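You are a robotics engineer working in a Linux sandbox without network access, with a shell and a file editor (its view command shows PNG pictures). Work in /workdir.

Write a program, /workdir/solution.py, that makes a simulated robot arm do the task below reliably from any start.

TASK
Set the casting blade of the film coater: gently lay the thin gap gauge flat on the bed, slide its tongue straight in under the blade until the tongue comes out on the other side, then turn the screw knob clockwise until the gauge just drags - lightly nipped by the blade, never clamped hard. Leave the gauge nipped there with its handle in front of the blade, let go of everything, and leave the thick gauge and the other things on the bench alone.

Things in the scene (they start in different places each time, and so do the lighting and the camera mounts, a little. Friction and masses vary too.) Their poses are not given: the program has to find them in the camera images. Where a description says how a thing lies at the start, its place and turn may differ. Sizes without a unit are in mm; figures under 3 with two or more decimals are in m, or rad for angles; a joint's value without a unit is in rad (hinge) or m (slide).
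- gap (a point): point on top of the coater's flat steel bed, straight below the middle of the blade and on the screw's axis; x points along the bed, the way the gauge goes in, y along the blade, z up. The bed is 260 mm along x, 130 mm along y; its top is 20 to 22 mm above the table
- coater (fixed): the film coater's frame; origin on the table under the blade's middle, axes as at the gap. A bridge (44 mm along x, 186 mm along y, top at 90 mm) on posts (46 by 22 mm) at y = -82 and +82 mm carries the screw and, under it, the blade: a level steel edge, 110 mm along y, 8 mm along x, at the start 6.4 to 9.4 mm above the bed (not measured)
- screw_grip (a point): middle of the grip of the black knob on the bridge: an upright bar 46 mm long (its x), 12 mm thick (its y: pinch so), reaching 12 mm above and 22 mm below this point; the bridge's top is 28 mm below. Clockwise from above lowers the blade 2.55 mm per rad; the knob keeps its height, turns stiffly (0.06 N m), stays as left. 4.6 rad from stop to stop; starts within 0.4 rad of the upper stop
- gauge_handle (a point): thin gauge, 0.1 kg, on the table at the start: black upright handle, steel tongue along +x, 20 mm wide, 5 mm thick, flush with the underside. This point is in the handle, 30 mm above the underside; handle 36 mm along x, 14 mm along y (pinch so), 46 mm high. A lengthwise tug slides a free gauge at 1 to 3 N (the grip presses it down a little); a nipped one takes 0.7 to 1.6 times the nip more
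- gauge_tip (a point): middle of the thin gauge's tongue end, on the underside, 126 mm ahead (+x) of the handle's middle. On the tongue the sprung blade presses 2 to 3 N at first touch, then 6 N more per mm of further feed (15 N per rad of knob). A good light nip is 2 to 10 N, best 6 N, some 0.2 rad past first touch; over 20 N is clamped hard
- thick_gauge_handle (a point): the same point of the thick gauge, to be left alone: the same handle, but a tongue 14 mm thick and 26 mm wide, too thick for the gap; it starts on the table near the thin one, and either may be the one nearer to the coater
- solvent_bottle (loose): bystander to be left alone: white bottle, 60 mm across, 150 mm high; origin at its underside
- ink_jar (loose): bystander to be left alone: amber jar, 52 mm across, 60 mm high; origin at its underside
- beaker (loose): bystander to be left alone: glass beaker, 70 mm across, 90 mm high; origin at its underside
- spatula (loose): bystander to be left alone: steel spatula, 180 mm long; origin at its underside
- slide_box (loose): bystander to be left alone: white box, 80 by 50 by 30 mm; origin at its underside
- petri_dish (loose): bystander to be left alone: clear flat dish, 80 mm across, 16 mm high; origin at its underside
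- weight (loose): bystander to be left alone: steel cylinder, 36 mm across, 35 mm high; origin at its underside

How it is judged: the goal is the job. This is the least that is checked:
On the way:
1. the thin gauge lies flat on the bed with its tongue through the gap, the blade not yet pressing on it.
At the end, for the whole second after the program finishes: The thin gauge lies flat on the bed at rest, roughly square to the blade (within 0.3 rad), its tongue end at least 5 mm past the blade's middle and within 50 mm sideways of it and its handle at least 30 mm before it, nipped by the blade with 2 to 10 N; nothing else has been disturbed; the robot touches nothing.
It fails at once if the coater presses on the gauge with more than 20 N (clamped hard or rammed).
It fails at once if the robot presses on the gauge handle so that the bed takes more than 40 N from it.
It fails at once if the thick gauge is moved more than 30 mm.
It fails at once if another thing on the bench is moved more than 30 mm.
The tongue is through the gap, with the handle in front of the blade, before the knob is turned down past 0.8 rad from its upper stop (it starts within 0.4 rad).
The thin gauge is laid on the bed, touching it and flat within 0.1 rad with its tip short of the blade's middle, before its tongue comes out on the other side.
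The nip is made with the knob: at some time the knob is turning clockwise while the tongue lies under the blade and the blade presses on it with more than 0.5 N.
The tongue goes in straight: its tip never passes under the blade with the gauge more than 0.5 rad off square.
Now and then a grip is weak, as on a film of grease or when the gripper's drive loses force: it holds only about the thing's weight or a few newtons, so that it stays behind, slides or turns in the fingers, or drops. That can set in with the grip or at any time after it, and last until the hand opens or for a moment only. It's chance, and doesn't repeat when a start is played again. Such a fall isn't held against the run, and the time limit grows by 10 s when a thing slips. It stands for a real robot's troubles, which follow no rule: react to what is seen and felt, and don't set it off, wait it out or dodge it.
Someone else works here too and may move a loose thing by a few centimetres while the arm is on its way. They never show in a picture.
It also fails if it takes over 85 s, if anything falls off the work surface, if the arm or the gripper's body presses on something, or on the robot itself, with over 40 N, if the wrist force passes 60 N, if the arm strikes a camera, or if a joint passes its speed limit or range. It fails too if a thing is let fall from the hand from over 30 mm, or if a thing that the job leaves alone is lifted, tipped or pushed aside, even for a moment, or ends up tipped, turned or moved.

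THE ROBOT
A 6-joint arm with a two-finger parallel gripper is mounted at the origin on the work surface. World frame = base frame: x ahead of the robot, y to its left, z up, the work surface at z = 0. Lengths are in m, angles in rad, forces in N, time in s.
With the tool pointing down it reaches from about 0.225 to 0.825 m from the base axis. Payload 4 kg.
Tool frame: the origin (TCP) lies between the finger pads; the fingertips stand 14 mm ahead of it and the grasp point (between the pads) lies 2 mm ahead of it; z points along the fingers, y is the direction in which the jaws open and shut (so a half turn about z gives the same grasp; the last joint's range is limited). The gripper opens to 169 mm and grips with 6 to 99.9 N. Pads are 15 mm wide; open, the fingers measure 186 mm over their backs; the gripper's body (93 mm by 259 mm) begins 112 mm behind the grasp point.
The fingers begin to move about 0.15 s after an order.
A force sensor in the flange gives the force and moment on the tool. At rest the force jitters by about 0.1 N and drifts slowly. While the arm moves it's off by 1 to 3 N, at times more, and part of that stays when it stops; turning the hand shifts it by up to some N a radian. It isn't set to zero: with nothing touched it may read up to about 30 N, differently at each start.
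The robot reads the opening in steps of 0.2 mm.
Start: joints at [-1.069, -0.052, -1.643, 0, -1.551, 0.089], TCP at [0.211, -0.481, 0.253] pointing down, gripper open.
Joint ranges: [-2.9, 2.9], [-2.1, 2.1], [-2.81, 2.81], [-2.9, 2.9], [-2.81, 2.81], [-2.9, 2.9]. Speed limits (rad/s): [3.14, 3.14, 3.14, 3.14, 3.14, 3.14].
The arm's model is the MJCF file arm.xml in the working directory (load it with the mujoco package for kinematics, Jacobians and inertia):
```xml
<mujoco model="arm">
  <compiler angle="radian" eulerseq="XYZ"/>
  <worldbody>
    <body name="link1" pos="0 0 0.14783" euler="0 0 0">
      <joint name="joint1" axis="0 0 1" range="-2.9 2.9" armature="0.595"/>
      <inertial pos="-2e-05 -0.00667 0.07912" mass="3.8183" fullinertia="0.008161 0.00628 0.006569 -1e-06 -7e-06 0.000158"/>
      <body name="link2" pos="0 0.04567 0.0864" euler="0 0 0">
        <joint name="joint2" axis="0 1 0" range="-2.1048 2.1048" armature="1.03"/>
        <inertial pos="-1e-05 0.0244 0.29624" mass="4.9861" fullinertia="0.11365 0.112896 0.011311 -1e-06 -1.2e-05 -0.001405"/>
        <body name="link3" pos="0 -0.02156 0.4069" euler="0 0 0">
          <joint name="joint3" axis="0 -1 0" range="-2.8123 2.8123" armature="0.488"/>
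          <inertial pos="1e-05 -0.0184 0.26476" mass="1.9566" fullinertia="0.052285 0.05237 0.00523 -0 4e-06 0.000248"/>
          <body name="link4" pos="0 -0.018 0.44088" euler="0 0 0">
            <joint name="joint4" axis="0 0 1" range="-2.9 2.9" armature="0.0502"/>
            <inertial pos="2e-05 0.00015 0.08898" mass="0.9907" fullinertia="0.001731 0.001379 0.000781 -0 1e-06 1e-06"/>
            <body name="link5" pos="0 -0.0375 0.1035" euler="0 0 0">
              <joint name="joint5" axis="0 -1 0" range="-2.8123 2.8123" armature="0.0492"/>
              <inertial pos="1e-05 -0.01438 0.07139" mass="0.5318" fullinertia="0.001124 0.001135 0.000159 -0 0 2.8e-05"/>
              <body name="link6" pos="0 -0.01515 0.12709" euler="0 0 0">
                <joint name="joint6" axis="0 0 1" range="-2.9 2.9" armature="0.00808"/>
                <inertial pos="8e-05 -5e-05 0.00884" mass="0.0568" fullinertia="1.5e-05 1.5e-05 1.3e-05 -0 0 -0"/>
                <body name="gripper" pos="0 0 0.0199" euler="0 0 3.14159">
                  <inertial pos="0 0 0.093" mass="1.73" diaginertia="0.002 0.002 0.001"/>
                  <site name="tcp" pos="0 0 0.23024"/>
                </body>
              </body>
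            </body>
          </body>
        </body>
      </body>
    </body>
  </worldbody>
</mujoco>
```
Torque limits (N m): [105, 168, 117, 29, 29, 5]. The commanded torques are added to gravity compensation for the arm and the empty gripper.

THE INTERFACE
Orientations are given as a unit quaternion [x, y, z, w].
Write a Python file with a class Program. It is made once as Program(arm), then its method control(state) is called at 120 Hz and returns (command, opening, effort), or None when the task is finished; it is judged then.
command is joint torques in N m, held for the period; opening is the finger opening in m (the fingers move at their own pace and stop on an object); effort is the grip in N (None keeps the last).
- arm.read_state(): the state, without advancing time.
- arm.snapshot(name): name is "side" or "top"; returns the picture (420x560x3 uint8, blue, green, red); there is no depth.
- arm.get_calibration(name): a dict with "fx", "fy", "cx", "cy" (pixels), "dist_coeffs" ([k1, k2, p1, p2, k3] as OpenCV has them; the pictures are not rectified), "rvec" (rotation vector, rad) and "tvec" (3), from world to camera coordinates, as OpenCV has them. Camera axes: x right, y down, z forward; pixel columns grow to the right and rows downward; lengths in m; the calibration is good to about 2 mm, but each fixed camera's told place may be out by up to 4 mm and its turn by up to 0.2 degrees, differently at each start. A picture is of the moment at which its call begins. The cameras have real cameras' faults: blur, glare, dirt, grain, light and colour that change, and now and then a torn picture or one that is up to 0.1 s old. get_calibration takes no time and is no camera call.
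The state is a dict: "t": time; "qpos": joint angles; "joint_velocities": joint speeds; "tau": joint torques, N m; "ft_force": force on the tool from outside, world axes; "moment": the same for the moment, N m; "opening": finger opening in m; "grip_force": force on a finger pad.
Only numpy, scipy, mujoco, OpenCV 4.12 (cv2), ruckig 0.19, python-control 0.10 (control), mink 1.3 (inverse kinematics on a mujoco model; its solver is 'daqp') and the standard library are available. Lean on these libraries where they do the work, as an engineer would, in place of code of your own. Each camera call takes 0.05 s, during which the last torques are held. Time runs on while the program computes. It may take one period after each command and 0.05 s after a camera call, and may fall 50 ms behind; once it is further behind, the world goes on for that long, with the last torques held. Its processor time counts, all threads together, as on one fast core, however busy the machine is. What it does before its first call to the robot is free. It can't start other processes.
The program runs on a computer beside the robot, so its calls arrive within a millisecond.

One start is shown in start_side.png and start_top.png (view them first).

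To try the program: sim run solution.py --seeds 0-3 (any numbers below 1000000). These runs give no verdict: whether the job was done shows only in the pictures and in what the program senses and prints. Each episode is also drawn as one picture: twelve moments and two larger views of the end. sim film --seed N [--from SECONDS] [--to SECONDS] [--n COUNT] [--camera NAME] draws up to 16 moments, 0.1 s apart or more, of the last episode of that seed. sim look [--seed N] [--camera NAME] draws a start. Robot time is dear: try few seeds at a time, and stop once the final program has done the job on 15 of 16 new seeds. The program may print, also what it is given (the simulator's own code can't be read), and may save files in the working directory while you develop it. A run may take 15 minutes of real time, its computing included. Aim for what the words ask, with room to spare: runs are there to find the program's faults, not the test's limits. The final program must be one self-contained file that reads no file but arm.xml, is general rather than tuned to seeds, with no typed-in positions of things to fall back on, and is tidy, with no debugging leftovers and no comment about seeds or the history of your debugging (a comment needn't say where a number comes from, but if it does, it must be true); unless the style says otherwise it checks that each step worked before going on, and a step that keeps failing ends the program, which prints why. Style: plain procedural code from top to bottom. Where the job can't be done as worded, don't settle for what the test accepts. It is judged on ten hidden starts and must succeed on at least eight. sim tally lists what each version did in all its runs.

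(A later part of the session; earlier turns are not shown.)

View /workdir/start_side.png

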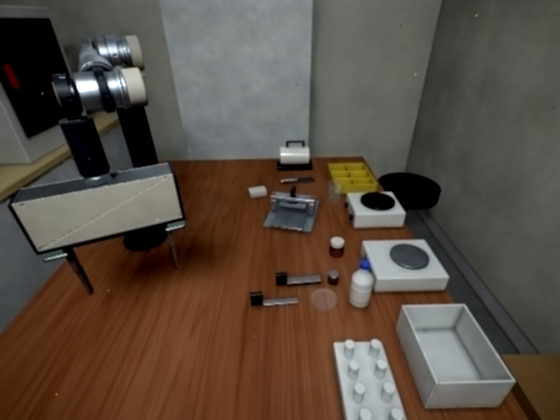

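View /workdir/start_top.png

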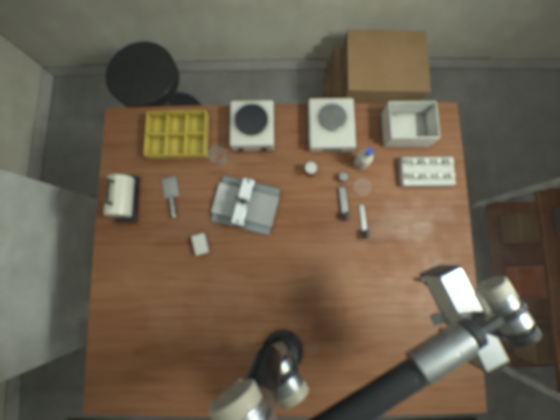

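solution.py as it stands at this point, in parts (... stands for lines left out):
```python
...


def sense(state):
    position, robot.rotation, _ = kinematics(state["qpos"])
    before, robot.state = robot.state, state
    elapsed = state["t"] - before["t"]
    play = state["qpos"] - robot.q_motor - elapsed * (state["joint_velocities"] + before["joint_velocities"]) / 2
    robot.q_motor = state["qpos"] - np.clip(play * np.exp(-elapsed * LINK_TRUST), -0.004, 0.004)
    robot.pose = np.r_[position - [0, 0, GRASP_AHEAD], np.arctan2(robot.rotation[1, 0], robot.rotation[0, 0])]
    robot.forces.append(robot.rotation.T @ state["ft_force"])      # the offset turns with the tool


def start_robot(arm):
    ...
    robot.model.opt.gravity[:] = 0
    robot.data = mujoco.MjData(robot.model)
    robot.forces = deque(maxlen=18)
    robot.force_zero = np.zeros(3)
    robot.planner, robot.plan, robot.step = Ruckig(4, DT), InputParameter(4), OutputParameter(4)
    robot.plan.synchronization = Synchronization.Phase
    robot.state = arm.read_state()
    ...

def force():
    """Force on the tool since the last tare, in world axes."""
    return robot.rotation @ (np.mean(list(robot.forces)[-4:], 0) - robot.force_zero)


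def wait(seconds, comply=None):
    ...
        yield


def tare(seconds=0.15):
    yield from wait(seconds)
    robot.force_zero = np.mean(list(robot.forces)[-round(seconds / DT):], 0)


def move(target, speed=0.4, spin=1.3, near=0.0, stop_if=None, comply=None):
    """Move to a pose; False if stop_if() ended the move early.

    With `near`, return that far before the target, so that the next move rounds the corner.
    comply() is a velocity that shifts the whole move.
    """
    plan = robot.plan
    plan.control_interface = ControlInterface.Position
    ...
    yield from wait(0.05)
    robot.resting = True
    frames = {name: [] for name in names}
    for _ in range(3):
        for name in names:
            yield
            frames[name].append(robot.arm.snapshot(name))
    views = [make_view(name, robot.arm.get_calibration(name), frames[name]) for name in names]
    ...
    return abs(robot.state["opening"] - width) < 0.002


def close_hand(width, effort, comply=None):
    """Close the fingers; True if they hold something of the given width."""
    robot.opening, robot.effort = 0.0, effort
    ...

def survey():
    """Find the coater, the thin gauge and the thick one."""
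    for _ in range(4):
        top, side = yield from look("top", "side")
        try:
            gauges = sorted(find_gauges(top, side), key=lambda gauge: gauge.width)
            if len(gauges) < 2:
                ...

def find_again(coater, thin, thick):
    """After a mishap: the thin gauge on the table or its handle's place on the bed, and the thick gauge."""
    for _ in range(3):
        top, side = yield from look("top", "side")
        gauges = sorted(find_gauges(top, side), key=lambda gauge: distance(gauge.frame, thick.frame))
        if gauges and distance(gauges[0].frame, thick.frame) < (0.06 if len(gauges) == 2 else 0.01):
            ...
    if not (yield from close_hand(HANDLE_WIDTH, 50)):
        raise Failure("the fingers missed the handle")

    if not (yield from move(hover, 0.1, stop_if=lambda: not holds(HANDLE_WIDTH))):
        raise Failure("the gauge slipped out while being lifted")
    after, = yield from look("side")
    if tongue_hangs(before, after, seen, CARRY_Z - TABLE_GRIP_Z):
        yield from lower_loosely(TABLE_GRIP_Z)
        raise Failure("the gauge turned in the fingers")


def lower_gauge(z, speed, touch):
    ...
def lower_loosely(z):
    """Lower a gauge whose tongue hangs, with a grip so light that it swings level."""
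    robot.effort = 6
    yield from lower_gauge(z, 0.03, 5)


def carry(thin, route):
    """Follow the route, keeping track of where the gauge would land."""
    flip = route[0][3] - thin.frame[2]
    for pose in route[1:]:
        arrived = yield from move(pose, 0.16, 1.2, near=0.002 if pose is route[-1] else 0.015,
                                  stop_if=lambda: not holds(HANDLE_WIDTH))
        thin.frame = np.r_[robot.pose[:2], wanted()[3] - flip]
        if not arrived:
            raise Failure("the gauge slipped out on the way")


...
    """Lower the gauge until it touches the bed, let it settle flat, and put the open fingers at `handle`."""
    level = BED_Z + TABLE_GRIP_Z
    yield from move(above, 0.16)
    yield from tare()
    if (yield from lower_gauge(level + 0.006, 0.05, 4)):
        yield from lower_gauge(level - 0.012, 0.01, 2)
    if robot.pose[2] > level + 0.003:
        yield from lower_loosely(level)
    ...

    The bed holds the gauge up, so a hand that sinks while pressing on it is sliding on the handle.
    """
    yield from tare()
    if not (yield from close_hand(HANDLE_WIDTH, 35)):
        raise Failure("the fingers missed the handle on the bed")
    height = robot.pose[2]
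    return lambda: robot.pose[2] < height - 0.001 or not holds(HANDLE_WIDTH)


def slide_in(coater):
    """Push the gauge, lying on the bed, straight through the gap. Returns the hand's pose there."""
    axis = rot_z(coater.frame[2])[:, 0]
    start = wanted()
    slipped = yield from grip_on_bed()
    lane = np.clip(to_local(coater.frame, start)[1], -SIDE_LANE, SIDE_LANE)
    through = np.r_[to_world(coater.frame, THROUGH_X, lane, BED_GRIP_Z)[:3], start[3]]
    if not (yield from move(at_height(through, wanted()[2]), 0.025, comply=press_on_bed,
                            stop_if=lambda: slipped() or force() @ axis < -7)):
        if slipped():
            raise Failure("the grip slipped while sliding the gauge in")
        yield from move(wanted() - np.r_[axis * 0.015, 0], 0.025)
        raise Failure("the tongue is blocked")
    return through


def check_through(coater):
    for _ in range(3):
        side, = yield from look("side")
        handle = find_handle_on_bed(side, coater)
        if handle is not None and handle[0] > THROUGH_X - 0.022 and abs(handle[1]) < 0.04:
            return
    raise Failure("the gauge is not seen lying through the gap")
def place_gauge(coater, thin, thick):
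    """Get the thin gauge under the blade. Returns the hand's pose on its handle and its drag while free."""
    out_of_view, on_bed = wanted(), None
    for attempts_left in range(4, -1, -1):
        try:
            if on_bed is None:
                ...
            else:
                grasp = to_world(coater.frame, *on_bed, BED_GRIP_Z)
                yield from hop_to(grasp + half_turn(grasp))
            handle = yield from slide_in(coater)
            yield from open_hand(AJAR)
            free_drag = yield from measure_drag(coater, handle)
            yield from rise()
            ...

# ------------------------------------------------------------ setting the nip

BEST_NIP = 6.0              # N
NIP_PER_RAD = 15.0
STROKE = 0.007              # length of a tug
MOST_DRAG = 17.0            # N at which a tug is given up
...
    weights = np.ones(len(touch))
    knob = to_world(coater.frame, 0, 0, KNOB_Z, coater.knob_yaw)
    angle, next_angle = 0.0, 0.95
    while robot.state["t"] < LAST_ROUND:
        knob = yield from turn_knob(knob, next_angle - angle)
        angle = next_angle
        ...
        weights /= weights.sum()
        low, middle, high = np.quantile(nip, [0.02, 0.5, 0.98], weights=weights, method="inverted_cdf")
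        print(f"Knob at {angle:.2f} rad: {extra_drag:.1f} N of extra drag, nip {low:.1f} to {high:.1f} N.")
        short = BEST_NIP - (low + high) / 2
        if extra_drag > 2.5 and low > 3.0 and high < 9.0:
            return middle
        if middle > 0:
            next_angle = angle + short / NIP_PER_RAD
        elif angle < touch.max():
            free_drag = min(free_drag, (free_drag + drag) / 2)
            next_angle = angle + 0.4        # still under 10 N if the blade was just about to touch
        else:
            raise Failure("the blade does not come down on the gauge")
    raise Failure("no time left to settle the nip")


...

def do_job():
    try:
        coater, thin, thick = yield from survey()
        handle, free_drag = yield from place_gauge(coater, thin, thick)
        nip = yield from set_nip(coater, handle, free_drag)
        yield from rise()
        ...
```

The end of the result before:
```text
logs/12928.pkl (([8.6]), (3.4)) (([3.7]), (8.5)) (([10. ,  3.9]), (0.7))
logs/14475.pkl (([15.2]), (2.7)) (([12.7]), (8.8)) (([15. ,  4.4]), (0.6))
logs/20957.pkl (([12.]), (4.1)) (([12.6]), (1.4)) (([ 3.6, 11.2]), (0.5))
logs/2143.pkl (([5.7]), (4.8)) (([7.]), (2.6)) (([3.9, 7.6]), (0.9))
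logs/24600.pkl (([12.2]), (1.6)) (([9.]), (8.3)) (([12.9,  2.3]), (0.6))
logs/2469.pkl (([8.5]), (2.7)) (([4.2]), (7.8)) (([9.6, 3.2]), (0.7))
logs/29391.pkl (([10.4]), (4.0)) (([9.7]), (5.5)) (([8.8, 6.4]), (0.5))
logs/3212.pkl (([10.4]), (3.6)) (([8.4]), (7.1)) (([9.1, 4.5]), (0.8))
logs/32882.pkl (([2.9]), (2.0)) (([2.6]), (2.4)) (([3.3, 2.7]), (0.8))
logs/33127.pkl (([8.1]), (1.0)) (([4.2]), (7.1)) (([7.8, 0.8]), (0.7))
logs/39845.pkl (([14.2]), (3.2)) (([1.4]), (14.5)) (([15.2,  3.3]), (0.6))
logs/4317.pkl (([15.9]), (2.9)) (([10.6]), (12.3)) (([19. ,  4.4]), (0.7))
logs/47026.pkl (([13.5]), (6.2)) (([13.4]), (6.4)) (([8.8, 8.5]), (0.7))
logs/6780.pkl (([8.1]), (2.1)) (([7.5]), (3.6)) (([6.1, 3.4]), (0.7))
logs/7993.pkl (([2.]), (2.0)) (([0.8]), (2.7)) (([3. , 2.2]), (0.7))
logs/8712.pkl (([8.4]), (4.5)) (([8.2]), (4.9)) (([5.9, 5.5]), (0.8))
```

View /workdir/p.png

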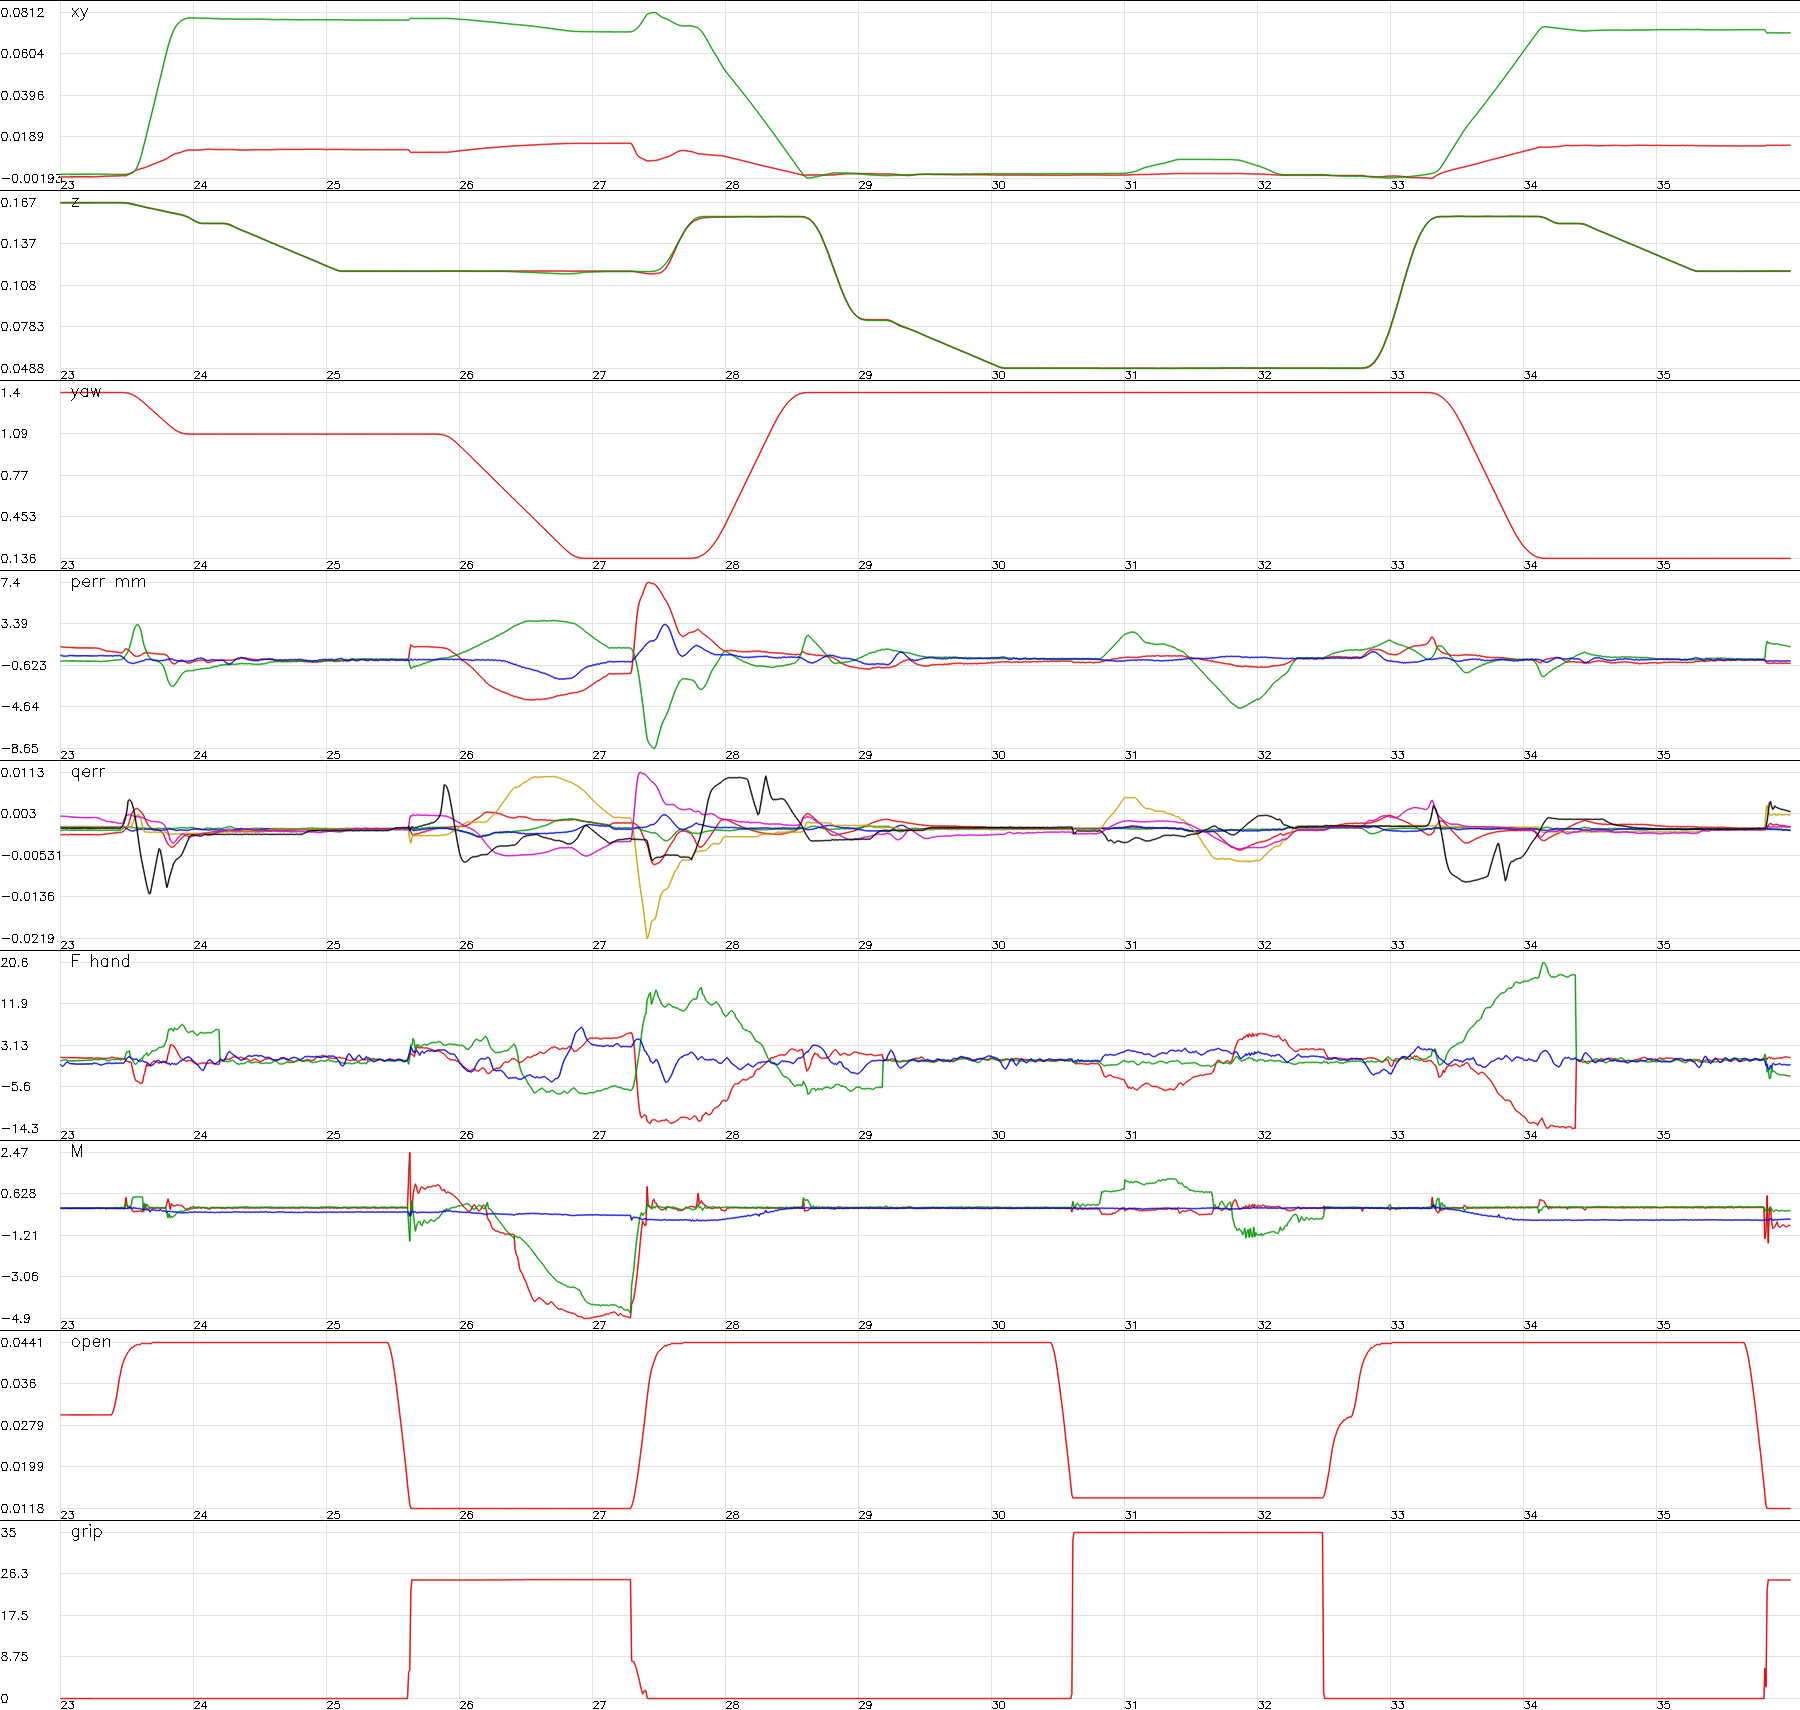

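```bash
cd /workdir; python - <<'E'
s=open('solution.py').read()
def rep(a,b):
    global s
    assert s.count(a)>=1,a
    s=s.replace(a,b)
rep('''    position, robot.rotation, _ = kinematics(state["qpos"])
''','''    position, rotation, _ = kinematics(state["qpos"])
''')
rep("np.arctan2(robot.rotation[1, 0], robot.rotation[0, 0])]","np.arctan2(rotation[1, 0], rotation[0, 0])]")
rep('''    robot.forces.append(robot.rotation.T @ state["ft_force"])      # the offset turns with the tool
''','''    robot.forces.append(np.array(state["ft_force"]))
''')
rep("    robot.force_zero = np.zeros(3)\n","    robot.tares, robot.turning_offset = [], np.zeros(3)\n")
rep('''    return robot.rotation @ (np.mean(list(robot.forces)[-4:], 0) - robot.force_zero)
''','''    yaw, zero = robot.tares[-1]
    turned = (rot_z(robot.pose[3]) - rot_z(yaw)) @ robot.turning_offset
    return np.mean(list(robot.forces)[-4:], 0) - zero - turned
''')
a=s.index("def tare("); b=s.index("def move(")
s=s[:a]+'''def tare(seconds=0.15):
    """Zero the force. The tares at different yaws show which part of the offset turns with the hand."""
    yield from wait(seconds)
    robot.tares.append((robot.pose[3], np.mean(list(robot.forces)[-round(seconds / DT):], 0)))
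    turns = np.array([rot_z(yaw) for yaw, _ in robot.tares])
    zeros = np.array([zero for _, zero in robot.tares])
    robot.turning_offset = np.linalg.lstsq((turns - turns.mean(0)).reshape(-1, 3),
                                           (zeros - zeros.mean(0)).ravel(), rcond=1e-3)[0]


'''+s[b:]
rep('''        coater, thin, thick = yield from survey()
''','''        yield from tare()
        coater, thin, thick = yield from survey()
''')
rep('''def close_hand(''','''def holds_firmly(width):
    return holds(width) and robot.state["grip_force"] > 0.6 * robot.effort


def close_hand(''')
rep('''    if not (yield from move(hover, 0.1, stop_if=lambda: not holds(HANDLE_WIDTH))):
        raise Failure("the gauge slipped out while being lifted")
    after, = yield from look("side")
    if tongue_hangs(before, after, seen, CARRY_Z - TABLE_GRIP_Z):
        yield from lower_loosely(TABLE_GRIP_Z)
        raise Failure("the gauge turned in the fingers")
''','''    if not (yield from move(hover, 0.1, stop_if=lambda: not holds_firmly(HANDLE_WIDTH))):
        yield from abandon_grip("the grip gave way while lifting the gauge")
    after, = yield from look("side")
    if tongue_hangs(before, after, seen, CARRY_Z - TABLE_GRIP_Z):
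        yield from abandon_grip("the gauge turned in the fingers")
''')
rep('''def carry(thin, route):''','''def abandon_grip(reason):
    """Put the gauge down where it is, if it is still in the hand, and fail the step."""
    if holds(HANDLE_WIDTH):
        yield from lower_loosely(TABLE_GRIP_Z)
    raise Failure(reason)


def carry(thin, route):''')
rep('''                                  stop_if=lambda: not holds(HANDLE_WIDTH))
        thin.frame = np.r_[robot.pose[:2], wanted()[3] - flip]
        if not arrived:
            raise Failure("the gauge slipped out on the way")
''','''                                  stop_if=lambda: not holds_firmly(HANDLE_WIDTH))
        thin.frame = np.r_[robot.pose[:2], wanted()[3] - flip]
        if not arrived:
            yield from abandon_grip("the grip gave way while carrying the gauge")
''')
rep("yield from lower_gauge(z, 0.03, 5)","yield from lower_gauge(z, 0.04, 5)")
rep("height - 0.001 or not holds(HANDLE_WIDTH)","height - 0.001 or not holds_firmly(HANDLE_WIDTH)")
a=s.index("def slide_in"); b=s.index("def check_through")
s=s[:a]+'''def slide_in(coater):
    """Push the gauge, lying on the bed, straight through the gap, and let go. Returns the hand's pose there."""
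    axis = rot_z(coater.frame[2])[:, 0]
    lane = np.clip(to_local(coater.frame, wanted())[1], -SIDE_LANE, SIDE_LANE)
    through = np.r_[to_world(coater.frame, THROUGH_X, lane, BED_GRIP_Z)[:3], wanted()[3]]
    for _ in range(3):
        slipped = yield from grip_on_bed()
        arrived = yield from move(at_height(through, wanted()[2]), 0.025, comply=press_on_bed,
                                  stop_if=lambda: slipped() or force() @ axis < -7)
        if not arrived and not slipped():
            yield from move(wanted() - np.r_[axis * 0.015, 0], 0.025)
            raise Failure("the tongue is blocked")
        yield from open_hand(AJAR)
        if arrived:
            return through
        print("Trying again: the grip slipped while sliding the gauge in.")
        yield from move(at_height(wanted(), BED_GRIP_Z), 0.05)
    raise Failure("the grip keeps slipping while sliding the gauge in")


'''+s[b:]
rep('''            handle = yield from slide_in(coater)
            yield from open_hand(AJAR)
''','''            handle = yield from slide_in(coater)
''')
rep("range(4, -1, -1)","range(5, -1, -1)")
rep('''    for _ in range(3):
        slipped = yield from grip_on_bed()
        forth''','''    for _ in range(4):
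        slipped = yield from grip_on_bed()
        forth''')
rep('''    for _ in range(3):
        yield from tare()
        if (yield from close_hand(KNOB''','''    for _ in range(4):
        yield from tare()
        if (yield from close_hand(KNOB''')
rep('''    while robot.state["t"] < LAST_ROUND:''','''    for _ in range(7):''')
rep('''        if extra_drag > 2.5 and low > 3.0 and high < 9.0:
''','''        margin = 1.0 if robot.state["t"] < LAST_ROUND else 0.0
        if extra_drag > 2.5 and low > LIGHT_NIP[0] + margin and high < LIGHT_NIP[1] - margin:
''')
rep("        short = BEST_NIP - (low + high) / 2\n","")
rep("angle + short / NIP_PER_RAD","angle + (BEST_NIP - (low + high) / 2) / NIP_PER_RAD")
rep("BEST_NIP = 6.0              # N\n","LIGHT_NIP = (2.0, 10.0)     # N\nBEST_NIP = 6.0\n")
rep('"no time left to settle the nip"','"the drags felt do not settle on a light nip"')
open('solution.py','w').write(s)
E
sed -n '/^# -* arm control/,$p' solution.py
```

```text
# --------------------------------------------------------------- arm control

DT = 1 / 120
KP = np.array([2200, 3800, 2400, 450, 450, 30])
KD = np.array([60, 100, 52, 4.8, 4.8, 0.6])
KI = 4 * KP
DRY_FRICTION = np.array([1.6, 3.1, 3.6, 0.5, 0.55, 0.09])
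VISCOUS_FRICTION = np.array([1.5, 1.5, 1.4, 0.45, 0.45, 0.45])
# The angles are read beyond the gears' play and the speeds before it. A stiff loop on the angles
# rattles, so it runs on the integrated speeds, drawn towards the angles at these rates (1/s).
LINK_TRUST = np.array([2.5, 20, 20, 2.5, 2.5, 2.5])
GRASP_AHEAD = 0.002         # grasp point ahead of the TCP
FINGER_THICKNESS = 0.0085
WRIST_RANGE = 2.6           # hand's yaw either side of the arm's heading
POINTING_DOWN = np.diag([1.0, -1.0, -1.0])

robot = SimpleNamespace()


def kinematics(q):
    """Position, rotation and Jacobian of the TCP."""
    model, data = robot.model, robot.data
    data.qpos[:] = q
    mujoco.mj_kinematics(model, data)
    mujoco.mj_comPos(model, data)
    jacobian = np.zeros((6, 6))
    mujoco.mj_jacSite(model, data, jacobian[:3], jacobian[3:], model.site("tcp").id)
    return data.site("tcp").xpos.copy(), data.site("tcp").xmat.reshape(3, 3).copy(), jacobian


def joints_for(pose, q):
    """Newton steps from the nearby joint angles q."""
    for _ in range(2):
        position, rotation, jacobian = kinematics(q)
        turn = Rotation.from_matrix(rot_z(pose[3]) @ POINTING_DOWN @ rotation.T).as_rotvec()
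        q = q + np.linalg.solve(jacobian, np.r_[pose[:3] + [0, 0, GRASP_AHEAD] - position, turn])
    return q


def sense(state):
    position, rotation, _ = kinematics(state["qpos"])
    before, robot.state = robot.state, state
    elapsed = state["t"] - before["t"]
    play = state["qpos"] - robot.q_motor - elapsed * (state["joint_velocities"] + before["joint_velocities"]) / 2
    robot.q_motor = state["qpos"] - np.clip(play * np.exp(-elapsed * LINK_TRUST), -0.004, 0.004)
    robot.pose = np.r_[position - [0, 0, GRASP_AHEAD], np.arctan2(rotation[1, 0], rotation[0, 0])]
    robot.forces.append(np.array(state["ft_force"]))


def start_robot(arm):
    robot.arm = arm
    robot.model = mujoco.MjModel.from_xml_path("arm.xml")
    robot.model.opt.gravity[:] = 0
    robot.data = mujoco.MjData(robot.model)
    robot.forces = deque(maxlen=18)
    robot.tares, robot.turning_offset = [], np.zeros(3)
    robot.planner, robot.plan, robot.step = Ruckig(4, DT), InputParameter(4), OutputParameter(4)
    robot.plan.synchronization = Synchronization.Phase
    robot.state = arm.read_state()
    robot.q_motor = np.array(robot.state["qpos"])
    sense(robot.state)
    robot.plan.current_position = robot.pose
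    robot.q_wanted = joints_for(robot.pose, np.array(robot.state["qpos"]))
    robot.v_wanted, robot.integral = np.zeros(6), np.zeros(6)
    robot.opening, robot.effort, robot.resting = robot.state["opening"], None, False


def torques():
    """Inverse dynamics and friction fed forward, with a joint PID around them."""
    if robot.resting:
        robot.integral[:] = 0
        return np.zeros(6)
    q = joints_for(wanted(), robot.q_wanted)
    vx, vy, vz, spin = robot.plan.current_velocity
    v = np.linalg.solve(kinematics(q)[2], [vx, vy, vz, 0, 0, spin])
    robot.data.qvel[:], robot.data.qacc[:] = v, (v - robot.v_wanted) / DT
    robot.q_wanted, robot.v_wanted = q, v
    dynamics = np.zeros(6)
    mujoco.mj_comVel(robot.model, robot.data)
    mujoco.mj_rne(robot.model, robot.data, 1, dynamics)
    dynamics += robot.model.dof_armature * robot.data.qacc
    error = q - robot.q_motor
    robot.integral += KI * (error - np.clip(error, -1e-4, 1e-4)) * DT
    friction = DRY_FRICTION * np.tanh(v / 0.004) + VISCOUS_FRICTION * v
    return dynamics + friction + KP * error + KD * (v - robot.state["joint_velocities"]) + robot.integral


def wanted():
    return np.array(robot.plan.current_position)


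def force():
    """Force on the tool since the last tare, in world axes."""
    yaw, zero = robot.tares[-1]
    turned = (rot_z(robot.pose[3]) - rot_z(yaw)) @ robot.turning_offset
    return np.mean(list(robot.forces)[-4:], 0) - zero - turned


def wait(seconds, comply=None):
    for _ in range(round(seconds / DT)):
        if comply:
            robot.plan.current_position = wanted() + np.r_[comply(), 0] * DT
        yield


def tare(seconds=0.15):
    """Zero the force. The tares at different yaws show which part of the offset turns with the hand."""
    yield from wait(seconds)
    robot.tares.append((robot.pose[3], np.mean(list(robot.forces)[-round(seconds / DT):], 0)))
    turns = np.array([rot_z(yaw) for yaw, _ in robot.tares])
    zeros = np.array([zero for _, zero in robot.tares])
    robot.turning_offset = np.linalg.lstsq((turns - turns.mean(0)).reshape(-1, 3),
                                           (zeros - zeros.mean(0)).ravel(), rcond=1e-3)[0]


def move(target, speed=0.4, spin=1.3, near=0.0, stop_if=None, comply=None):
    """Move to a pose; False if stop_if() ended the move early.

    With `near`, return that far before the target, so that the next move rounds the corner.
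    comply() is a velocity that shifts the whole move.
    """
    plan = robot.plan
    plan.control_interface = ControlInterface.Position
    plan.target_position = target
    plan.max_velocity = [speed, speed, speed, spin]
    plan.max_acceleration, plan.max_jerk = [1.5, 1.5, 1.5, 9], [15, 15, 15, 80]
    stopped = False
    while True:
        result = robot.planner.update(plan, robot.step)
        robot.step.pass_to_input(plan)
        if comply:
            shift = np.r_[comply(), 0] * DT
            plan.current_position = wanted() + shift
            plan.target_position = plan.target_position + shift
        yield
        remaining = np.linalg.norm((plan.target_position - wanted()) * [1, 1, 1, 0.03])
        if result != Result.Working or (remaining < near and not stopped):
            return not stopped
        if stop_if and not stopped and stop_if():
            stopped = True
            plan.control_interface = ControlInterface.Velocity
            plan.max_acceleration, plan.max_jerk = [3, 3, 3, 15], [150, 150, 150, 500]


def half_turn(*poses):
    """The nearest whole number of half turns of the hand, as a pose offset, at which the wrist can take all poses."""
    offsets = [np.array([0, 0, 0, k * np.pi]) for k in range(-3, 4)]
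    offsets = [o for o in offsets if all(abs(np.arctan2(p[1], p[0]) - p[3] - o[3]) < WRIST_RANGE for p in poses)]
    if not offsets:
        raise Failure("the wrist cannot turn far enough")
    return min(offsets, key=lambda o: abs(poses[0][3] + o[3] - wanted()[3]))


def look(*names):
    """Views from the named cameras. Friction alone holds the arm until the next control period."""
    yield from wait(0.05)
    robot.resting = True
    frames = {name: [] for name in names}
    for _ in range(3):
        for name in names:
            yield
            frames[name].append(robot.arm.snapshot(name))
    views = [make_view(name, robot.arm.get_calibration(name), frames[name]) for name in names]
    robot.resting = False
    return views


def holds(width):
    return abs(robot.state["opening"] - width) < 0.002


def holds_firmly(width):
    return holds(width) and robot.state["grip_force"] > 0.6 * robot.effort


def close_hand(width, effort, comply=None):
    """Close the fingers; True if they hold something of the given width."""
    robot.opening, robot.effort = 0.0, effort
    yield from wait(0.3, comply)
    for _ in range(12):
        before = robot.state["opening"]
        yield from wait(0.1, comply)
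        if abs(robot.state["opening"] - before) < 0.0003:
            break
    return holds(width)


def open_hand(opening):
    robot.opening = opening
    for _ in range(240):
        if robot.state["opening"] > opening - 0.008:
            return
        yield
    raise Failure("the hand does not open")


# ----------------------------------------------------------- placing the gauge

OPEN = 0.044                # finger opening for coming down over the handle or the knob
AJAR = 0.030                # finger opening for taking a fresh grip on the spot
TABLE_GRIP_Z = 0.034
BED_GRIP_Z = BED_Z + 0.028
CARRY_Z = TABLE_GRIP_Z + 0.066      # the gauge clears the other handle and the jar
HIGHEST_RELEASE = BED_Z + TABLE_GRIP_Z + 0.02
CLEAR_Z = 0.157             # the fingertips clear the knob
LAY_X = -0.030 - GAUGE_LENGTH       # handle in the coater's frame, the tip short of the bridge
THROUGH_X = 0.048 - GAUGE_LENGTH    # the same with the tip well out on the other side
SIDE_LANE = 0.022           # furthest the gauge goes in from the middle of the bed
PRESS = 1.5                 # N on the bed while sliding


def survey():
    """Find the coater, the thin gauge and the thick one."""
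    for _ in range(4):
        top, side = yield from look("top", "side")
        try:
            gauges = sorted(find_gauges(top, side), key=lambda gauge: gauge.width)
            if len(gauges) < 2:
                raise Failure("cannot see two gauges")
            if gauges[1].width < 1.06 * gauges[0].width:
                raise Failure("cannot tell the thin gauge from the thick one")
            return find_coater(top, side, (gauges[0].frame + gauges[1].frame) / 2), *gauges
        except Failure as failure:
            reason = str(failure)
        yield from wait(1.0)
    raise Failure(reason)


def find_again(coater, thin, thick):
    """After a mishap: the thin gauge on the table or its handle's place on the bed, and the thick gauge."""
    for _ in range(3):
        top, side = yield from look("top", "side")
        gauges = sorted(find_gauges(top, side), key=lambda gauge: distance(gauge.frame, thick.frame))
        if gauges and distance(gauges[0].frame, thick.frame) < (0.06 if len(gauges) == 2 else 0.01):
            thick = gauges.pop(0)
        if gauges and distance(gauges[0].frame, thin.frame) < 0.2:
            return gauges[0], None, thick
        on_bed = find_handle_on_bed(side, coater)
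        if on_bed is not None:
            return thin, on_bed, thick
        leaning = find_handle_near(top, side, thin.frame, thick)
        if leaning:
            return leaning, None, thick
        yield from wait(0.5)
    raise Failure("cannot find the thin gauge any more")


def carry_route(thin, thick, coater):
    """Poses from above the gauge to above the bed: back off, turn, and pass beside the thick gauge if possible."""
    start = to_world(thin.frame, 0, 0, CARRY_Z)
    yaw = start[3] + wrap(coater.frame[2] - start[3]) - coater.frame[2]
    thick_local = to_local(coater.frame, thick.frame)
    crowded = distance(thick_local, np.array([LAY_X, 0])) < 0.065
    end = to_world(coater.frame, LAY_X, -SIDE_LANE * np.sign(thick_local[1]) * crowded, CARRY_Z, yaw)
    thick_line = [to_world(thick.frame, x, 0, 0)[:2] for x in np.linspace(-0.018, GAUGE_LENGTH, 8)]

    def cost(route):
        poses = np.concatenate([np.linspace(a, b, 10) for a, b in zip(route, route[1:])])
        heading = np.c_[np.cos(poses[:, 3]), np.sin(poses[:, 3])]
        swept = np.concatenate([poses[:, :2] + x * heading for x in np.linspace(0, GAUGE_LENGTH, 6)])
        crowding = np.maximum(0.05 - cdist(swept, thick_line).min(1), 0).mean()
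        too_near_base = np.hypot(*poses[:, :2].T).min() < 0.26
        return too_near_base + crowding + 0.002 * sum(distance(a, b) for a, b in zip(route, route[1:]))

    routes = []
    for back in (0.04, 0.1, 0.16):
        backed = to_world(thin.frame, -back, 0, CARRY_Z)
        x, y = to_local(coater.frame, backed)
        for turned_x in (LAY_X - 0.015, min(x, LAY_X - 0.015)):
            routes.append([start, backed, to_world(coater.frame, turned_x, y, CARRY_Z, yaw), end])
    return min(routes, key=cost)


def choose_grip(thin, thick):
    """Where along and beside the handle's middle to grip, and how far to open, to keep off the thick gauge."""
    most = (OPEN - HANDLE_WIDTH) / 2
    other = np.array([to_local(thin.top_frame, to_world(thick.top_frame, x, 0, 0))
                      for x in np.linspace(-0.018, 0.018, 19)])
    grips = []
    for along in (0.0, 0.008, -0.008):
        beside = abs(other[abs(other[:, 0] - along) < 0.014, 1]).min(initial=1.0)
        near = np.clip((beside - HANDLE_WIDTH - FINGER_THICKNESS) / 2, 0.004, most)
        far = min(near + 0.006, most)
        grips.append(SimpleNamespace(along=along, aside=-np.sign(other[:, 1].mean()) * (far - near) / 2,
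                                     opening=HANDLE_WIDTH + near + far, room=min(near, 0.01) - 0.1 * abs(along)))
    return max(grips, key=lambda grip: grip.room)


def come_down(grasp):
    """Lower the open fingers over a handle or the knob; False, and back above it, if they land on something."""
    above = at_height(grasp, grasp[2] + 0.034)
    yield from move(above, 0.3)
    yield from tare(0.08)
    if (yield from move(grasp, 0.04, stop_if=lambda: force()[2] > 6)):
        return True
    yield from move(above, 0.1)
    return False


def pick_up(thin, thick, grip, hover):
    robot.opening = grip.opening
    yield from move(at_height(hover, CLEAR_Z), near=0.04)
    yield from move(hover)
    before, = yield from look("side")
    seen = fit_handle(before, thin.side_frame, other=thick.side_frame)
    if seen is None or distance(seen, thin.side_frame) > 0.006:
        raise Failure("the gauge has been moved")

    for nudge in (0.0, 0.004, -0.004):
        grasp = to_world(thin.frame, grip.along, grip.aside + nudge, TABLE_GRIP_Z)
        if (yield from come_down(np.r_[grasp[:3], hover[3]])):
            break
    else:
        raise Failure("the fingers do not fit beside the handle")
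    if not (yield from close_hand(HANDLE_WIDTH, 50)):
        raise Failure("the fingers missed the handle")

    if not (yield from move(hover, 0.1, stop_if=lambda: not holds_firmly(HANDLE_WIDTH))):
        yield from abandon_grip("the grip gave way while lifting the gauge")
    after, = yield from look("side")
    if tongue_hangs(before, after, seen, CARRY_Z - TABLE_GRIP_Z):
        yield from abandon_grip("the gauge turned in the fingers")


def lower_gauge(z, speed, touch):
    """Lower the held gauge to the grasp height z; False if it touched down with `touch` newtons before."""
    arrived = yield from move(at_height(wanted(), z), speed,
                              stop_if=lambda: force()[2] > touch or not holds(HANDLE_WIDTH))
    if not holds(HANDLE_WIDTH):
        raise Failure("the gauge slipped out while being lowered")
    return arrived


def lower_loosely(z):
    """Lower a gauge whose tongue hangs, with a grip so light that it swings level."""
    robot.effort = 6
    yield from lower_gauge(z, 0.04, 5)


def abandon_grip(reason):
    """Put the gauge down where it is, if it is still in the hand, and fail the step."""
    if holds(HANDLE_WIDTH):
        yield from lower_loosely(TABLE_GRIP_Z)
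    raise Failure(reason)


def carry(thin, route):
    """Follow the route, keeping track of where the gauge would land."""
    flip = route[0][3] - thin.frame[2]
    for pose in route[1:]:
        arrived = yield from move(pose, 0.16, 1.2, near=0.002 if pose is route[-1] else 0.015,
                                  stop_if=lambda: not holds_firmly(HANDLE_WIDTH))
        thin.frame = np.r_[robot.pose[:2], wanted()[3] - flip]
        if not arrived:
            yield from abandon_grip("the grip gave way while carrying the gauge")


def lay_down(above, handle):
    """Lower the gauge until it touches the bed, let it settle flat, and put the open fingers at `handle`."""
    level = BED_Z + TABLE_GRIP_Z
    yield from move(above, 0.16)
    yield from tare()
    if (yield from lower_gauge(level + 0.006, 0.05, 4)):
        yield from lower_gauge(level - 0.012, 0.01, 2)
    if robot.pose[2] > level + 0.003:
        yield from lower_loosely(level)
    if robot.pose[2] > HIGHEST_RELEASE:
        yield from move(above, 0.1)
        raise Failure("something is in the way above the bed")
    yield from open_hand(AJAR)
    yield from tare(0.1)
    if not (yield from move(handle, 0.03, stop_if=lambda: force()[2] > 6)):
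        raise Failure("the gauge did not settle on the bed")


def gauge_in_the_air():
    return holds(HANDLE_WIDTH) and HIGHEST_RELEASE < robot.pose[2] < KNOB_Z - 0.005


def rise():
    """Let go and lift the hand clear. Shut fingers stay shut, as they may be resting on the handle."""
    if robot.state["opening"] > 0.005:
        yield from open_hand(max(robot.opening, AJAR))
    yield from move(at_height(wanted(), max(wanted()[2], CLEAR_Z + 0.01)))


def hop_to(pose):
    """Go up, over and down to a grasp with the hand open."""
    yield from open_hand(OPEN)
    if wanted()[2] < CLEAR_Z:
        yield from move(at_height(wanted(), CLEAR_Z), near=0.01)
    short_hop = distance(pose, wanted()) < 0.12
    yield from move(at_height(pose, CLEAR_Z), spin=2.1 if short_hop else 1.3, near=0.004)
    if not (yield from come_down(pose)):
        raise Failure("the fingers met something on the way down")


def press_on_bed():
    return np.array([0, 0, np.clip(0.002 * (force()[2] - PRESS), -0.006, 0.006)])


def grip_on_bed():
    """Take the handle of the gauge on the bed. Returns a test of whether the grip has slipped since.

    The bed holds the gauge up, so a hand that sinks while pressing on it is sliding on the handle.
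    """
    yield from tare()
    if not (yield from close_hand(HANDLE_WIDTH, 35)):
        raise Failure("the fingers missed the handle on the bed")
    height = robot.pose[2]
    return lambda: robot.pose[2] < height - 0.001 or not holds_firmly(HANDLE_WIDTH)


def slide_in(coater):
    """Push the gauge, lying on the bed, straight through the gap, and let go. Returns the hand's pose there."""
    axis = rot_z(coater.frame[2])[:, 0]
    lane = np.clip(to_local(coater.frame, wanted())[1], -SIDE_LANE, SIDE_LANE)
    through = np.r_[to_world(coater.frame, THROUGH_X, lane, BED_GRIP_Z)[:3], wanted()[3]]
    for _ in range(3):
        slipped = yield from grip_on_bed()
        arrived = yield from move(at_height(through, wanted()[2]), 0.025, comply=press_on_bed,
                                  stop_if=lambda: slipped() or force() @ axis < -7)
        if not arrived and not slipped():
            yield from move(wanted() - np.r_[axis * 0.015, 0], 0.025)
            raise Failure("the tongue is blocked")
        yield from open_hand(AJAR)
        if arrived:
            return through
        print("Trying again: the grip slipped while sliding the gauge in.")
        yield from move(at_height(wanted(), BED_GRIP_Z), 0.05)
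    raise Failure("the grip keeps slipping while sliding the gauge in")


def check_through(coater):
    for _ in range(3):
        side, = yield from look("side")
        handle = find_handle_on_bed(side, coater)
        if handle is not None and handle[0] > THROUGH_X - 0.022 and abs(handle[1]) < 0.04:
            return
    raise Failure("the gauge is not seen lying through the gap")


def place_gauge(coater, thin, thick):
    """Get the thin gauge under the blade. Returns the hand's pose on its handle and its drag while free."""
    out_of_view, on_bed = wanted(), None
    for attempts_left in range(5, -1, -1):
        try:
            if on_bed is None:
                grip, route = choose_grip(thin, thick), carry_route(thin, thick, coater)
                flip = half_turn(*route)
                hand_route = [to_world(frame_of(pose), grip.along, 0, CARRY_Z) + flip for pose in route]
                yield from pick_up(thin, thick, grip, hand_route[0])
                yield from carry(thin, hand_route)
                yield from lay_down(hand_route[-1], at_height(route[-1] + flip, BED_GRIP_Z))
            else:
                grasp = to_world(coater.frame, *on_bed, BED_GRIP_Z)
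                yield from hop_to(grasp + half_turn(grasp))
            handle = yield from slide_in(coater)
            free_drag = yield from measure_drag(coater, handle)
            yield from rise()
            yield from check_through(coater)
            return handle, free_drag
        except Failure as failure:
            if not attempts_left or gauge_in_the_air():
                raise
            print(f"Trying again: {failure}.")
        yield from rise()
        yield from move(out_of_view)
        thin, on_bed, thick = yield from find_again(coater, thin, thick)


# ------------------------------------------------------------ setting the nip

LIGHT_NIP = (2.0, 10.0)     # N
BEST_NIP = 6.0
NIP_PER_RAD = 15.0
STROKE = 0.007              # length of a tug
MOST_DRAG = 17.0            # N at which a tug is given up
LAST_ROUND = 72.0           # s; a later round of turning and tugging would not end in time


def stroke(axis, goal, slipped):
    """Slide the gauge along `axis` to the coordinate `goal`. Returns the drag over the last part."""
    drags = []

    def finished():
        left = goal - robot.pose[:3] @ axis
        if left < 0.6 * STROKE:
            drags.append(-force() @ axis)
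        return left <= 0 or -force() @ axis > MOST_DRAG or slipped()

    yield from move(wanted() + np.r_[axis * 4 * STROKE, 0], 0.014, stop_if=finished, comply=press_on_bed)
    return np.mean(drags) if drags else MOST_DRAG


def measure_drag(coater, handle):
    """Tug the gauge forth and back, so that the sensor's offset cancels, and let go."""
    axis = rot_z(coater.frame[2])[:, 0]
    home = handle[:3] @ axis
    for _ in range(4):
        slipped = yield from grip_on_bed()
        forth = yield from stroke(axis, home + STROKE, slipped)
        back = yield from stroke(-axis, -home, slipped)
        held = not slipped()
        yield from move(np.r_[robot.pose[:2], wanted()[2:]], 0.05)
        yield from open_hand(AJAR)
        if held:
            return (forth + back) / 2
        print("Trying again: the grip slipped during a tug.")
        yield from move(handle, 0.05)
    raise Failure("the grip keeps slipping on the handle")


def follow_knob():
    """Give way to the knob, so that the hand finds the screw's axis."""
    load = force()
    return np.clip(0.0025 * (load - np.clip(load, -2, 2)), -0.03, 0.03)


def turn_knob(knob, angle):
    """Turn the knob, whose grasp pose is `knob`, clockwise by `angle`. Returns its new grasp pose."""
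    turned = knob - [0, 0, 0, angle]
    flip = half_turn(knob, turned)
    yield from hop_to(knob + flip)
    for _ in range(4):
        yield from tare()
        if (yield from close_hand(KNOB_WIDTH, 25, follow_knob)):
            yield from move(np.r_[wanted()[:3], turned[3] + flip[3]], spin=1.0, comply=follow_knob,
                            stop_if=lambda: not holds(KNOB_WIDTH))
            yield from wait(0.15, follow_knob)
            square = abs(robot.state["opening"] - KNOB_WIDTH) < 0.0006
            if square and abs(wanted()[3] - turned[3] - flip[3]) < 0.005:
                return np.r_[wanted()[:2], turned[2:]]
        print("Trying again: the knob did not follow the fingers.")
        yield from open_hand(OPEN)
    raise Failure("the knob does not follow the fingers")


def set_nip(coater, handle, free_drag):
    """Turn and tug until the nip is known to be light. Returns the estimate of the nip.

    Every combination of first-touch angle, first-touch force and friction that the
    coater allows is weighed by how well it explains the drags felt so far.
    """
    touch, first_force, friction = (grid.ravel() for grid in np.meshgrid(
        np.arange(0.45, 2.1, 0.01), [2.0, 2.5, 3.0], np.linspace(0.7, 1.6, 10), indexing="ij"))
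    weights = np.ones(len(touch))
    knob = to_world(coater.frame, 0, 0, KNOB_Z, coater.knob_yaw)
    angle, next_angle = 0.0, 0.95
    for _ in range(7):
        knob = yield from turn_knob(knob, next_angle - angle)
        angle = next_angle
        grasp = handle + half_turn(handle)
        yield from hop_to(grasp)
        drag = yield from measure_drag(coater, grasp)
        extra_drag = drag - free_drag

        nip = np.where(angle > touch, first_force + NIP_PER_RAD * (angle - touch), 0)
        spread = 0.4 + 0.05 * abs(extra_drag)
        weights *= np.exp(-0.5 * ((friction * nip - extra_drag) / spread) ** 2) + 1e-4
        weights /= weights.sum()
        low, middle, high = np.quantile(nip, [0.02, 0.5, 0.98], weights=weights, method="inverted_cdf")
        print(f"Knob at {angle:.2f} rad: {extra_drag:.1f} N of extra drag, nip {low:.1f} to {high:.1f} N.")
        margin = 1.0 if robot.state["t"] < LAST_ROUND else 0.0
        if extra_drag > 2.5 and low > LIGHT_NIP[0] + margin and high < LIGHT_NIP[1] - margin:
            return middle
        if middle > 0:
            next_angle = angle + (BEST_NIP - (low + high) / 2) / NIP_PER_RAD
        elif angle < touch.max():
            free_drag = min(free_drag, (free_drag + drag) / 2)
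            next_angle = angle + 0.4        # still under 10 N if the blade was just about to touch
        else:
            raise Failure("the blade does not come down on the gauge")
    raise Failure("the drags felt do not settle on a light nip")


# ------------------------------------------------------------------- the job

def do_job():
    try:
        yield from tare()
        coater, thin, thick = yield from survey()
        handle, free_drag = yield from place_gauge(coater, thin, thick)
        nip = yield from set_nip(coater, handle, free_drag)
        yield from rise()
        yield from check_through(coater)
        print(f"Done: the gauge is nipped with about {nip:.1f} N.")
    except Failure as failure:
        print(f"Stopped: {failure}.")
        if not gauge_in_the_air():
            yield from rise()
    yield from wait(0.1)


class Program:
    def __init__(self, arm):
        start_robot(arm)
        self.job = do_job()

    def control(self, state):
        sense(state)
        try:
            next(self.job)
        except StopIteration:
            return None
        return torques(), robot.opening, robot.effort
```

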